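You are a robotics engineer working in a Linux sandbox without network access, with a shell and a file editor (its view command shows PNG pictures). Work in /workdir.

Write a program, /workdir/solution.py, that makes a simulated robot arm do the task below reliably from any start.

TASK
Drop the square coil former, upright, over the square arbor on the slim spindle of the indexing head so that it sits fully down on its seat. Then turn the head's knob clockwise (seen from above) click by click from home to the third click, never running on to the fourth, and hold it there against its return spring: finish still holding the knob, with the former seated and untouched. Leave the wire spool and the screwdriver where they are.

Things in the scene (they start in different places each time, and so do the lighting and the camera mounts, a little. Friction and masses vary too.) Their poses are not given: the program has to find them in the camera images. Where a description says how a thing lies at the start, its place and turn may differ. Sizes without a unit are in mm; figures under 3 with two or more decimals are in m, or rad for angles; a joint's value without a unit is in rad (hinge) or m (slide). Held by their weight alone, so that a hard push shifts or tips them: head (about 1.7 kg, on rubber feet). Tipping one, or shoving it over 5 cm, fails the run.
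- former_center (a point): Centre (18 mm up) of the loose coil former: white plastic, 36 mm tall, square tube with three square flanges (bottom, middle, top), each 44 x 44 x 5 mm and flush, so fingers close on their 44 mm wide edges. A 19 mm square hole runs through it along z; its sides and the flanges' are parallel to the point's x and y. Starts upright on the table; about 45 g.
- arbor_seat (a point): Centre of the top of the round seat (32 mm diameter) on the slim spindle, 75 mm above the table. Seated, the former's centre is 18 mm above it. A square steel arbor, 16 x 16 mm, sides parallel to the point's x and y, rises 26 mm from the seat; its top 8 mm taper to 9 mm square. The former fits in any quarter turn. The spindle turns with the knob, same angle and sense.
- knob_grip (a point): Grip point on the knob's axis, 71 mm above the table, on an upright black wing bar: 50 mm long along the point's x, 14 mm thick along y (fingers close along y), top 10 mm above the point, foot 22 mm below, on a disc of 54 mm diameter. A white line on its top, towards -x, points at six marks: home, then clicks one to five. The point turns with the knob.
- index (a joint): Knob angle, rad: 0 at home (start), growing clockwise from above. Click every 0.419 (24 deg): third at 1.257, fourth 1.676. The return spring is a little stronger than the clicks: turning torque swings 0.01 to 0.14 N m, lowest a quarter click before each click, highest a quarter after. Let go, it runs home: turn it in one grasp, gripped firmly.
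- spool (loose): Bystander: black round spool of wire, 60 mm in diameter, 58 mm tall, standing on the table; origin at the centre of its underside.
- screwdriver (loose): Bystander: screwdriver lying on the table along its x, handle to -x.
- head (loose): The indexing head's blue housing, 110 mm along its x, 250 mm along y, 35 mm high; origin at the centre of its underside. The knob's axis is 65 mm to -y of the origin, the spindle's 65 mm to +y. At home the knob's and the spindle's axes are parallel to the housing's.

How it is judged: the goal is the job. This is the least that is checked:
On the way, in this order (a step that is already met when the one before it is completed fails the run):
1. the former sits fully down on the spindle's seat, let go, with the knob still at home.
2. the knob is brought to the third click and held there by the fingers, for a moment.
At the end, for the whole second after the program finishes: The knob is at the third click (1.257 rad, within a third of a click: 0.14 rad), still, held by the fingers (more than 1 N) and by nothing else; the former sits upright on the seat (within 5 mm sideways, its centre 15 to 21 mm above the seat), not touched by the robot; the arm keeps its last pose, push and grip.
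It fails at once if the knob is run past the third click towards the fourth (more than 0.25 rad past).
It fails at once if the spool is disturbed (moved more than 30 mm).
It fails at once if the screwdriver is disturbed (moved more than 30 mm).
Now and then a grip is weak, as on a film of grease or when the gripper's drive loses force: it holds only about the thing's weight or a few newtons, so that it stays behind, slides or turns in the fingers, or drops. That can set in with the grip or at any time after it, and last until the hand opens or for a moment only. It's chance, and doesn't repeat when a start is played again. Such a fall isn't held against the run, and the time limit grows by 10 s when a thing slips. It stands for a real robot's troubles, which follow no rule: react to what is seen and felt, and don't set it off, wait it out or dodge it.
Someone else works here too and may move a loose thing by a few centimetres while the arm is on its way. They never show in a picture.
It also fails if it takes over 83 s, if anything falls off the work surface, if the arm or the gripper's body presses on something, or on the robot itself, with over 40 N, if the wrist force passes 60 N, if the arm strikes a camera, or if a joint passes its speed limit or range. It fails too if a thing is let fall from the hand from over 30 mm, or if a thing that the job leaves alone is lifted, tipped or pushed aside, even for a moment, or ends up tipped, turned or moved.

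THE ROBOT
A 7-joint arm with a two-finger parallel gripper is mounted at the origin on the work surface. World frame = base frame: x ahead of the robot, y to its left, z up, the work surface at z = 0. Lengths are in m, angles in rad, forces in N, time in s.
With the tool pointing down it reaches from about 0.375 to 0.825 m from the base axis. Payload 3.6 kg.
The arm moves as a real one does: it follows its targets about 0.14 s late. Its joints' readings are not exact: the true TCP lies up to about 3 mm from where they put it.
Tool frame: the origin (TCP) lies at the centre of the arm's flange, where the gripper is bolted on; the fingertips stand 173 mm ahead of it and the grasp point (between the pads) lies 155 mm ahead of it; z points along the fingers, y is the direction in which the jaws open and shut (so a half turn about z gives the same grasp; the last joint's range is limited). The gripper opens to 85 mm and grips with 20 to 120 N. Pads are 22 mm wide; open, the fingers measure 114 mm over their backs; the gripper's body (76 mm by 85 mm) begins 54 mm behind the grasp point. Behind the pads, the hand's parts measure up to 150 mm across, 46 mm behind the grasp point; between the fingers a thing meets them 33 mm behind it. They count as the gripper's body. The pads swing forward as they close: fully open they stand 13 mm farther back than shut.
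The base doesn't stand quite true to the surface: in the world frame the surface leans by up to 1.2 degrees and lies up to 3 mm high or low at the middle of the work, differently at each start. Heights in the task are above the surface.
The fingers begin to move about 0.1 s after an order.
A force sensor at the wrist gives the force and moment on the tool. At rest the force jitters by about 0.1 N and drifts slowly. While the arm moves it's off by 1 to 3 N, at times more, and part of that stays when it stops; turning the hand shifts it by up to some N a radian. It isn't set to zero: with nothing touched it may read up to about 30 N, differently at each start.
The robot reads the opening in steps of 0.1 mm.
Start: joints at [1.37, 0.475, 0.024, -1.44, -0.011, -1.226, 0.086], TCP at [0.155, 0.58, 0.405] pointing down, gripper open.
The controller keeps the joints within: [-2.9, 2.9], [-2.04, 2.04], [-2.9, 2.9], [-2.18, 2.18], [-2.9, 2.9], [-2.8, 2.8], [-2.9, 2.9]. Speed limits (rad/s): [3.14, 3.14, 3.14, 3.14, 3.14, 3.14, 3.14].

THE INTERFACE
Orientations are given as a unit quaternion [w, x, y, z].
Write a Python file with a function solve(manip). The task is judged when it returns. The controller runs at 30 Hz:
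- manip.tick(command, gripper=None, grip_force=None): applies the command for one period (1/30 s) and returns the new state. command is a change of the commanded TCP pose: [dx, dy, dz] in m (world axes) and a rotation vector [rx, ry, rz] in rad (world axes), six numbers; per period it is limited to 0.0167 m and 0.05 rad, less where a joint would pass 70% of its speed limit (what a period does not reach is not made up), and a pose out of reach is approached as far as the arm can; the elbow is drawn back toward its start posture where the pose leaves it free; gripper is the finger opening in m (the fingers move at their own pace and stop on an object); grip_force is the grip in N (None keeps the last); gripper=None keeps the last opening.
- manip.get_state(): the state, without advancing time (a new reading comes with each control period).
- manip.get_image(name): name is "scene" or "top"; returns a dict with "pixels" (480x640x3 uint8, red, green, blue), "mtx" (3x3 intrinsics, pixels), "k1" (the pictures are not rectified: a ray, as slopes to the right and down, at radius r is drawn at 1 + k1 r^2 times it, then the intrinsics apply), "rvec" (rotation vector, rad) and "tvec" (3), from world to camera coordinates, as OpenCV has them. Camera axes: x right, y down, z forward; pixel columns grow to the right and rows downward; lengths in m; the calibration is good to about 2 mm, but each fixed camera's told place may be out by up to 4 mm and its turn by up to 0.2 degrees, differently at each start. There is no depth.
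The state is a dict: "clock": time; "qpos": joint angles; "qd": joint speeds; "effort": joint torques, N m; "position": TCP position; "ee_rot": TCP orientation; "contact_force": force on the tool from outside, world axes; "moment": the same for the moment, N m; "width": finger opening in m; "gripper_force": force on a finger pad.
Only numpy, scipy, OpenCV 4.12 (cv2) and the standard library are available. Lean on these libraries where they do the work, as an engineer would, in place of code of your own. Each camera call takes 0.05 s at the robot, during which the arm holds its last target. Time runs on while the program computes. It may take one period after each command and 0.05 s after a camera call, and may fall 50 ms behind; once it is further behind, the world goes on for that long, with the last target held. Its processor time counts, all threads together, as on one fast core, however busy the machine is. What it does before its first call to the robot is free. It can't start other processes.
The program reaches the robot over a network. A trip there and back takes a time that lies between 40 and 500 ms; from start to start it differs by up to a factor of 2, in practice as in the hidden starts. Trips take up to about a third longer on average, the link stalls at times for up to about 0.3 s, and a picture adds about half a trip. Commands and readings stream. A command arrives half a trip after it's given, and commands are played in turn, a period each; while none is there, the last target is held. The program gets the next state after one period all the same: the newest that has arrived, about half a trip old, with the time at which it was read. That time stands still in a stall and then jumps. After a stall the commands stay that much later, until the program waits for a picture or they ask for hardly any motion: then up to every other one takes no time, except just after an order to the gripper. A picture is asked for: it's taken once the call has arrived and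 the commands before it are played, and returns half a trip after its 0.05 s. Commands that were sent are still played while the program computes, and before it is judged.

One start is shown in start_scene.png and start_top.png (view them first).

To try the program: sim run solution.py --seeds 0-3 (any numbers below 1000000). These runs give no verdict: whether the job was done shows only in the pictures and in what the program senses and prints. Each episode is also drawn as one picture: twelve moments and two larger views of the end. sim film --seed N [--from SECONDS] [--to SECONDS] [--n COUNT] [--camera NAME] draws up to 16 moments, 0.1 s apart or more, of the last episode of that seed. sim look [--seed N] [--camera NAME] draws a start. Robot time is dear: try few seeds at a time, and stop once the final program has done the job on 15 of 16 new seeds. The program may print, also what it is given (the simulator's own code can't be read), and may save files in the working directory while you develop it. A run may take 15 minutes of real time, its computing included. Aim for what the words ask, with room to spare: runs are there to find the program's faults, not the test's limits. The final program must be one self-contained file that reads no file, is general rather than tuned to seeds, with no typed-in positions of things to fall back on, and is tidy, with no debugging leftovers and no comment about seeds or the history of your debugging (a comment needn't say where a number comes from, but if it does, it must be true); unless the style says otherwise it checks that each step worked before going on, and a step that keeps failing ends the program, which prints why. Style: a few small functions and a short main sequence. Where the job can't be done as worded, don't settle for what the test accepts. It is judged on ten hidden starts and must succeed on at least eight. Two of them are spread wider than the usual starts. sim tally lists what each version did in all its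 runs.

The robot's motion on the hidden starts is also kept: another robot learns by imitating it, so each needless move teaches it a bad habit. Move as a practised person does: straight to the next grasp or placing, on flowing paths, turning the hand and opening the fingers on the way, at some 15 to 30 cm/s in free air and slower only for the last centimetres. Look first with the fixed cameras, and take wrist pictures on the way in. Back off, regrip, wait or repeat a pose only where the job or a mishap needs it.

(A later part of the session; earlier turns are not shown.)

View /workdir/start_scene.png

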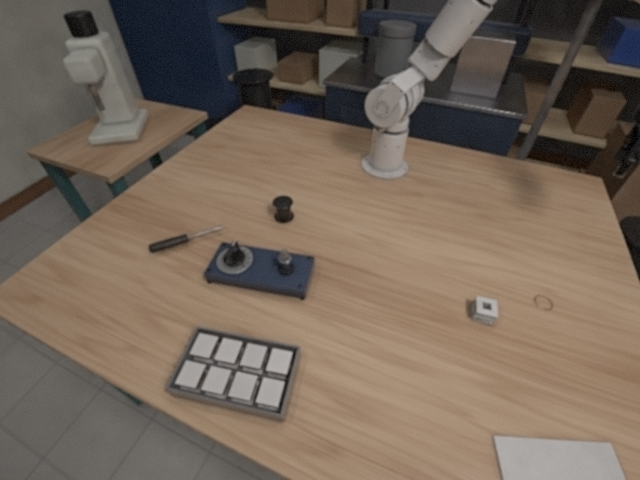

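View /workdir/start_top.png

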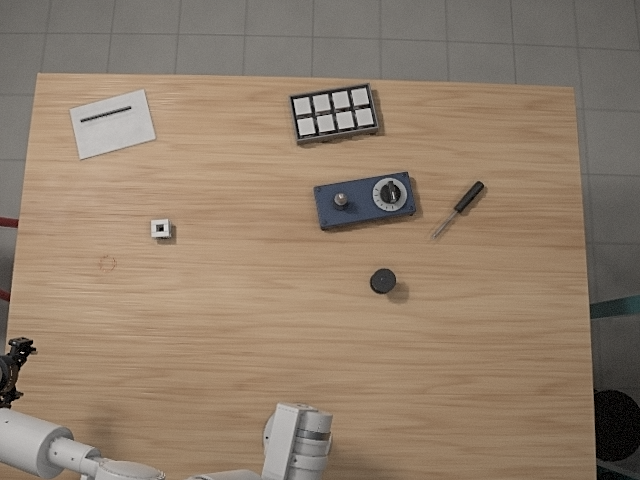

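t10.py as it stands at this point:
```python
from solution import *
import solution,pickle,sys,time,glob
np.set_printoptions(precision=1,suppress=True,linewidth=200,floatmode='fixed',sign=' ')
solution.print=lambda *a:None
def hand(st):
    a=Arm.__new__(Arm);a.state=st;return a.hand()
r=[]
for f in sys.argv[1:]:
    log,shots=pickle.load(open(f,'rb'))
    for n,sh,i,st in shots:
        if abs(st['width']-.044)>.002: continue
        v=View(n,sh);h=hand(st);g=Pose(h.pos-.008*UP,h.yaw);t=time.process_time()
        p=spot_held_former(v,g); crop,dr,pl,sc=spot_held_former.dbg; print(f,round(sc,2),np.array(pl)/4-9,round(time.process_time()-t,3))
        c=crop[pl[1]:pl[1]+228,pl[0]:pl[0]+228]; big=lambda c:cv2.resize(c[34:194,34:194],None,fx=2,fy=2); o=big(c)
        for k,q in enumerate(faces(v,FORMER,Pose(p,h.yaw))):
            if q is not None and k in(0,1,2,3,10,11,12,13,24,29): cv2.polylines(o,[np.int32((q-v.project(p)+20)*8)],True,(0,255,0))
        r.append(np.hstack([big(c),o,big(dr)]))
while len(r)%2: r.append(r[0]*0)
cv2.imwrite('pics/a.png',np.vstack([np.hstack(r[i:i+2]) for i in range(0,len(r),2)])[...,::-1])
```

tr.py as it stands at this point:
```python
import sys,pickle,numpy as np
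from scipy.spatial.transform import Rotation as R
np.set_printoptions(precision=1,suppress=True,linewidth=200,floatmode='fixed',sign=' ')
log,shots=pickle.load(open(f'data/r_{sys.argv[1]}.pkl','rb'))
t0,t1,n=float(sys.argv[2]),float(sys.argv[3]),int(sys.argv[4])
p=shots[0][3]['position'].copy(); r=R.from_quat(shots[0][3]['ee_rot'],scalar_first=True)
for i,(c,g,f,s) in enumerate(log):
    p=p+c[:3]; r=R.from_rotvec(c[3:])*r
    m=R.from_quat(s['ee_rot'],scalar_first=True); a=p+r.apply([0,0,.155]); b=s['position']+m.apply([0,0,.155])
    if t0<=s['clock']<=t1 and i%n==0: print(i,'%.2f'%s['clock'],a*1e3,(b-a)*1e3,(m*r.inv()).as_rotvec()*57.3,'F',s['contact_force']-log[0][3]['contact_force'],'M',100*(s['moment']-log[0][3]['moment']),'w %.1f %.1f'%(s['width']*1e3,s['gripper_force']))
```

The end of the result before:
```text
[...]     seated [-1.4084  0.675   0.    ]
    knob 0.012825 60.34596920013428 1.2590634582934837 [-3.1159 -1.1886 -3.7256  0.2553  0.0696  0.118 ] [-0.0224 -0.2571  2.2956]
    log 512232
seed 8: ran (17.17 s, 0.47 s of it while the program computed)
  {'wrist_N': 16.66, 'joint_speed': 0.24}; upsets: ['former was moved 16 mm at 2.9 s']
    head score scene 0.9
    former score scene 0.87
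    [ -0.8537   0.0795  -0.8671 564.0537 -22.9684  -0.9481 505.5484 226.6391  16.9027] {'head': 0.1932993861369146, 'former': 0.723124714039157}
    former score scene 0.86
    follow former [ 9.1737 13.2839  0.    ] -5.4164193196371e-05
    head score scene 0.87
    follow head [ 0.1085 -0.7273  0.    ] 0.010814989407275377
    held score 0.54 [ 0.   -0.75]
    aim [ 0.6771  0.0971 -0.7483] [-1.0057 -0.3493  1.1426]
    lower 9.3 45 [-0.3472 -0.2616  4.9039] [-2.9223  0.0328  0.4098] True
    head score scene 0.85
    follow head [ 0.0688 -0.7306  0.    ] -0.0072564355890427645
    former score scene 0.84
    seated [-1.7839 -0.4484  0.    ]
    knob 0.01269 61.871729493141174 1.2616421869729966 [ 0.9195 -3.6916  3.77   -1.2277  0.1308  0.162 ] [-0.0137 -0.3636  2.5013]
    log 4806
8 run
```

```bash
cd /workdir; python3 t10.py data/r_?.pkl; python3 tr.py 7 7.4 10.6 3; python3 tr.py 5 12 16 4; python3 -c "
import pickle
for k in range(1,9):
  log,_=pickle.load(open(f'data/r_{k}.pkl','rb')); g=None; o=[]
  for c,a,f,s in log:
    g=g if a is None else a
    if g==0 and 0<s['gripper_force']<15: o.append((round(s['clock'],1),round(s['gripper_force'],1)))
  print(k,o)
"; cp $(ls -t pics/film_*_5.png | head -1) pics/b.png
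```

View /workdir/pics/a.png

View /workdir/pics/b.png

```text
data/r_1.pkl 0.55 [ 0.2  1.0] 0.019
data/r_2.pkl 0.58 [-0.2  0.0] 0.017
data/r_3.pkl 0.63 [ 0.2  0.5] 0.016
data/r_4.pkl 0.66 [-0.2 -2.2] 0.016
data/r_5.pkl 0.57 [-1.5 -0.2] 0.015
data/r_6.pkl 0.65 [-1.0 -0.2] 0.016
data/r_7.pkl 0.74 [-1.5 -1.8] 0.015
data/r_8.pkl 0.54 [ 0.2  0.2] 0.016
174 7.77 [ 575.7   40.2  145.5] [-0.5  2.6  1.9] [-0.2 -0.0  0.4] F [-0.4 -2.2 -0.5] M [ -6.1  -0.9 -18.9] w 43.6 25.5
177 7.88 [ 575.8   41.9  142.4] [-0.5 -0.3  5.0] [-0.2 -0.0  0.3] F [-0.3 -2.2 -0.1] M [ -6.3  -1.3 -18.7] w 43.6 25.5
180 7.97 [ 575.8   42.7  137.3] [-0.4 -2.0 10.0] [-0.2 -0.0  0.2] F [-0.7 -2.1 -0.1] M [ -4.5  -0.2 -18.6] w 43.6 25.5
183 8.07 [ 575.8   43.0  132.0] [-0.2 -3.1 15.3] [-0.3 -0.1  0.1] F [-0.5 -2.4 -0.5] M [ -8.4  -0.6 -19.4] w 43.6 25.5
186 8.18 [ 575.8   43.1  128.1] [ 1.0 -2.2 18.4] [-0.3 -0.2  0.0] F [-0.9 -2.2 -0.8] M [ -6.5   0.2 -19.3] w 43.6 25.5
189 8.28 [ 575.8   43.1  126.8] [ 1.8 -0.8 16.0] [-0.2 -0.3  0.0] F [-0.1 -2.5 -0.3] M [ -5.8  -0.8 -19.4] w 43.6 25.5
192 8.36 [ 575.8   43.1  128.7] [ 1.2 -0.4  9.9] [-0.2 -0.2  0.0] F [ 0.2 -2.4 -1.3] M [ -5.0  -1.4 -19.3] w 43.6 25.5
195 8.47 [ 575.8   43.1  127.1] [ 0.5 -0.1  5.6] [-0.3 -0.1  0.0] F [-0.6 -1.9 -0.7] M [ -6.1  -0.3 -19.0] w 43.6 25.5
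198 8.57 [ 575.7   43.1  125.5] [ 0.2 -0.2  4.4] [-0.3 -0.1  0.0] F [-0.4 -2.2 -0.6] M [ -6.5  -1.9 -19.7] w 43.6 25.5
201 8.68 [ 575.7   43.2  123.9] [ 0.2 -0.2  5.7] [-0.3 -0.0  0.0] F [-0.5 -2.3 -0.6] M [ -6.6  -0.6 -19.1] w 43.6 25.5
204 8.78 [ 575.6   43.2  122.3] [ 0.0 -0.3  6.8] [-0.3 -0.0  0.0] F [-0.5 -2.4 -0.4] M [ -6.5  -1.0 -18.8] w 43.6 25.5
207 8.88 [ 575.6   43.3  120.7] [ 0.1 -0.2  7.6] [-0.3 -0.1  0.0] F [-0.3 -2.4 -0.3] M [ -6.4  -0.4 -19.1] w 43.6 25.5
210 8.97 [ 575.5   43.3  119.1] [ 0.2 -0.2  8.3] [-0.3 -0.1  0.0] F [-0.0 -2.0 -0.3] M [ -5.8  -1.5 -18.7] w 43.6 25.5
213 9.07 [ 575.5   43.4  117.5] [ 0.1 -0.2  8.3] [-0.3 -0.1  0.0] F [-0.6 -1.7  0.9] M [ -6.1   0.0 -18.8] w 43.6 25.6
216 9.18 [ 575.5   43.4  115.9] [-0.5 -0.8  8.3] [-0.3  0.0  0.0] F [-0.2 -3.4 -0.2] M [-29.5  -0.2 -18.7] w 43.6 25.4
219 9.28 [ 575.5   43.4  114.3] [-0.9 -1.6  7.9] [-0.3  0.1 -0.2] F [-0.9 -3.6 -0.1] M [-32.2   4.9 -19.4] w 43.6 25.4
222 9.38 [ 575.5   43.4  112.7] [-0.6 -2.5  7.8] [-0.3  0.1 -0.3] F [-1.1 -3.1  0.5] M [-28.5   3.8 -18.8] w 43.6 25.4
225 9.47 [ 575.5   43.4  109.7] [-0.3 -3.3  9.1] [-0.3  0.0 -0.4] F [-0.9 -3.2  0.2] M [-25.2   4.1 -19.4] w 43.6 25.4
228 9.57 [ 575.5   43.4  106.7] [-0.2 -3.6 10.8] [-0.4 -0.0 -0.3] F [-1.6 -4.3  3.8] M [-60.6  20.5 -20.0] w 43.6 25.6
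231 9.68 [ 575.2   42.4  106.7] [ 0.2 -2.8  9.1] [-0.5 -0.0 -0.1] F [-1.1 -5.7  0.6] M [-74.8  12.8 -19.7] w 43.6 25.4
234 9.77 [ 575.0   41.4  103.7] [ 0.3 -1.7 10.3] [-0.5 -0.0 -0.1] F [-1.5 -7.3  0.6] M [-106.9   17.8  -21.7] w 43.6 25.3
237 9.88 [ 574.9   40.5  100.7] [ 0.4 -0.7 10.4] [-0.5 -0.0 -0.1] F [-1.0 -7.4  0.3] M [-104.5   14.7  -21.5] w 43.6 25.4
240 9.97 [ 574.8   39.5   98.8] [  0.3   0.3  11.1] [-0.5 -0.0 -0.1] F [-1.3 -7.0  0.5] M [-98.0  17.5 -21.9] w 43.6 25.4
243 10.08 [ 574.7   38.7   98.8] [ 0.3  1.1  8.7] [-0.4 -0.1 -0.1] F [-1.0 -7.0  0.1] M [-100.1   16.0  -21.5] w 43.6 25.4
246 10.18 [ 574.6   38.6   98.8] [ 0.1  1.2  6.0] [-0.4 -0.1 -0.0] F [-1.4 -7.0 -0.0] M [-95.8  15.5 -22.6] w 43.6 25.4
249 10.28 [ 574.6   38.6   98.8] [-0.1  1.3  3.1] [-0.3 -0.0  0.0] F [-1.3 -6.8 -0.1] M [-96.5  14.2 -23.3] w 43.6 25.4
252 10.38 [ 574.6   38.6   98.8] [-0.2  1.3  1.8] [-0.2 -0.0  0.1] F [-1.7 -6.8  0.2] M [-92.5  15.1 -22.9] w 43.6 25.4
255 10.47 [ 574.6   38.6   98.8] [-0.2  1.3  1.5] [-0.2 -0.0  0.1] F [-1.4 -6.8  0.4] M [-92.0  16.4 -23.6] w 43.6 25.4
258 10.57 [ 574.6   38.6  100.4] [-0.2  1.2 -0.3] [-0.2 -0.0  0.1] F [-0.7 -5.3 -0.9] M [-66.8   7.8 -22.4] w 44.1 6.4
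312 12.12 [530.0 -24.4  78.0] [ 0.8 -2.3 -1.8] [-0.2  0.0 13.8] F [ 4.8 -2.2 -2.6] M [-18.3 -25.7 -43.9] w 12.7 60.4
316 12.26 [530.0 -24.5  78.0] [ 0.0 -2.3 -1.7] [-0.2  0.1 10.8] F [ 5.2 -2.6 -5.3] M [-32.3 -54.5 -55.0] w 12.7 60.0
320 12.38 [530.0 -24.5  78.0] [-0.2 -2.5 -1.7] [-0.2  0.1  6.8] F [ 5.6 -3.9 -5.3] M [-40.0 -54.9 -68.7] w 12.7 59.9
324 12.52 [530.0 -24.5  78.0] [-0.3 -2.6 -1.7] [-0.2  0.1  5.4] F [ 4.7 -3.9 -5.9] M [-41.0 -48.1 -69.5] w 12.7 59.9
328 12.65 [530.1 -24.6  78.0] [-0.7 -2.4 -1.6] [-0.1  0.2  8.6] F [ 4.2 -3.2 -7.9] M [-24.0 -34.1 -69.7] w 12.7 59.7
332 12.79 [530.5 -25.0  76.8] [-1.4 -2.0 -0.4] [-0.1  0.3 12.0] F [ 3.8 -3.5 -7.2] M [-31.0 -27.9 -69.6] w 12.7 59.7
336 12.92 [530.5 -25.0  76.8] [-1.5 -2.1 -0.4] [-0.1  0.3 11.7] F [ 2.2 -3.5 -3.2] M [-28.8  -0.1 -76.1] w 12.7 60.3
340 13.05 [530.6 -25.1  76.8] [-1.6 -2.3 -0.5] [-0.1  0.4  7.6] F [ 2.0 -3.3  1.2] M [-32.9   2.0 -89.6] w 12.7 60.9
344 13.18 [530.6 -25.1  76.8] [-1.8 -2.3 -0.5] [-0.1  0.5  5.2] F [ 1.7 -4.2  1.7] M [-36.3  10.9 -94.4] w 12.7 61.0
348 13.32 [530.6 -25.2  76.8] [-1.8 -2.3 -0.5] [-0.0  0.5  7.6] F [ 1.7 -3.8  1.9] M [-37.5  15.6 -94.8] w 12.7 61.0
352 13.45 [530.6 -25.3  76.8] [-1.9 -2.3 -0.5] [  0.0   0.5  12.3] F [ 1.6 -3.6  2.5] M [-32.2  22.6 -92.3] w 12.7 61.0
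356 13.59 [530.6 -25.3  76.8] [-2.1 -2.3 -0.5] [  0.0   0.5  13.4] F [ 0.4 -3.5  3.5] M [-32.6  34.1 -96.4] w 12.7 61.1
360 13.72 [530.6 -25.4  76.8] [-2.3 -2.4 -0.5] [ 0.1  0.5  7.9] F [ 0.2 -4.4  4.3] M [ -33.9   54.7 -109.3] w 12.7 61.3
364 13.85 [530.4 -25.5  77.1] [-2.3 -2.3 -0.8] [ 0.0  0.6  2.5] F [-1.1 -4.7  5.4] M [ -37.4   68.0 -113.5] w 12.7 61.4
368 13.98 [529.9 -26.0  78.1] [-1.8 -1.8 -1.9] [ 0.1  0.6  0.2] F [-1.9 -5.2  6.5] M [ -46.1   88.8 -111.3] w 12.7 61.6
372 14.12 [529.5 -26.2  79.1] [-1.3 -1.5 -2.9] [-0.0  0.7 -0.1] F [-6.2 -4.4 14.1] M [ -24.3  161.0 -110.2] w 12.7 62.7
376 14.26 [529.2 -26.3  79.5] [-1.1 -1.5 -3.3] [ 0.0  0.7 -0.3] F [-2.4 -3.9  5.2] M [ -15.6   86.9 -111.2] w 12.7 61.4
380 14.39 [529.2 -26.3  79.6] [-1.2 -1.5 -3.1] [ 0.0  0.7 -0.3] F [ 0.6 -5.1 -6.8] M [ -41.0   29.4 -110.7] w 12.7 59.8
384 14.51 [529.1 -26.6  78.6] [-1.1 -1.1 -1.7] [ 0.1  0.6 -0.3] F [  1.1  -4.1 -10.8] M [ -32.9   23.0 -111.7] w 12.7 59.2
1 [(5.1, 0.2), (12.5, 3.1)]
2 [(5.3, 0.0), (14.5, 1.9)]
3 [(4.8, 0.3)]
4 [(5.3, 0.5), (12.7, 3.0)]
5 [(4.2, 0.5), (11.6, 2.2)]
6 []
7 [(4.9, 0.2)]
8 []
```

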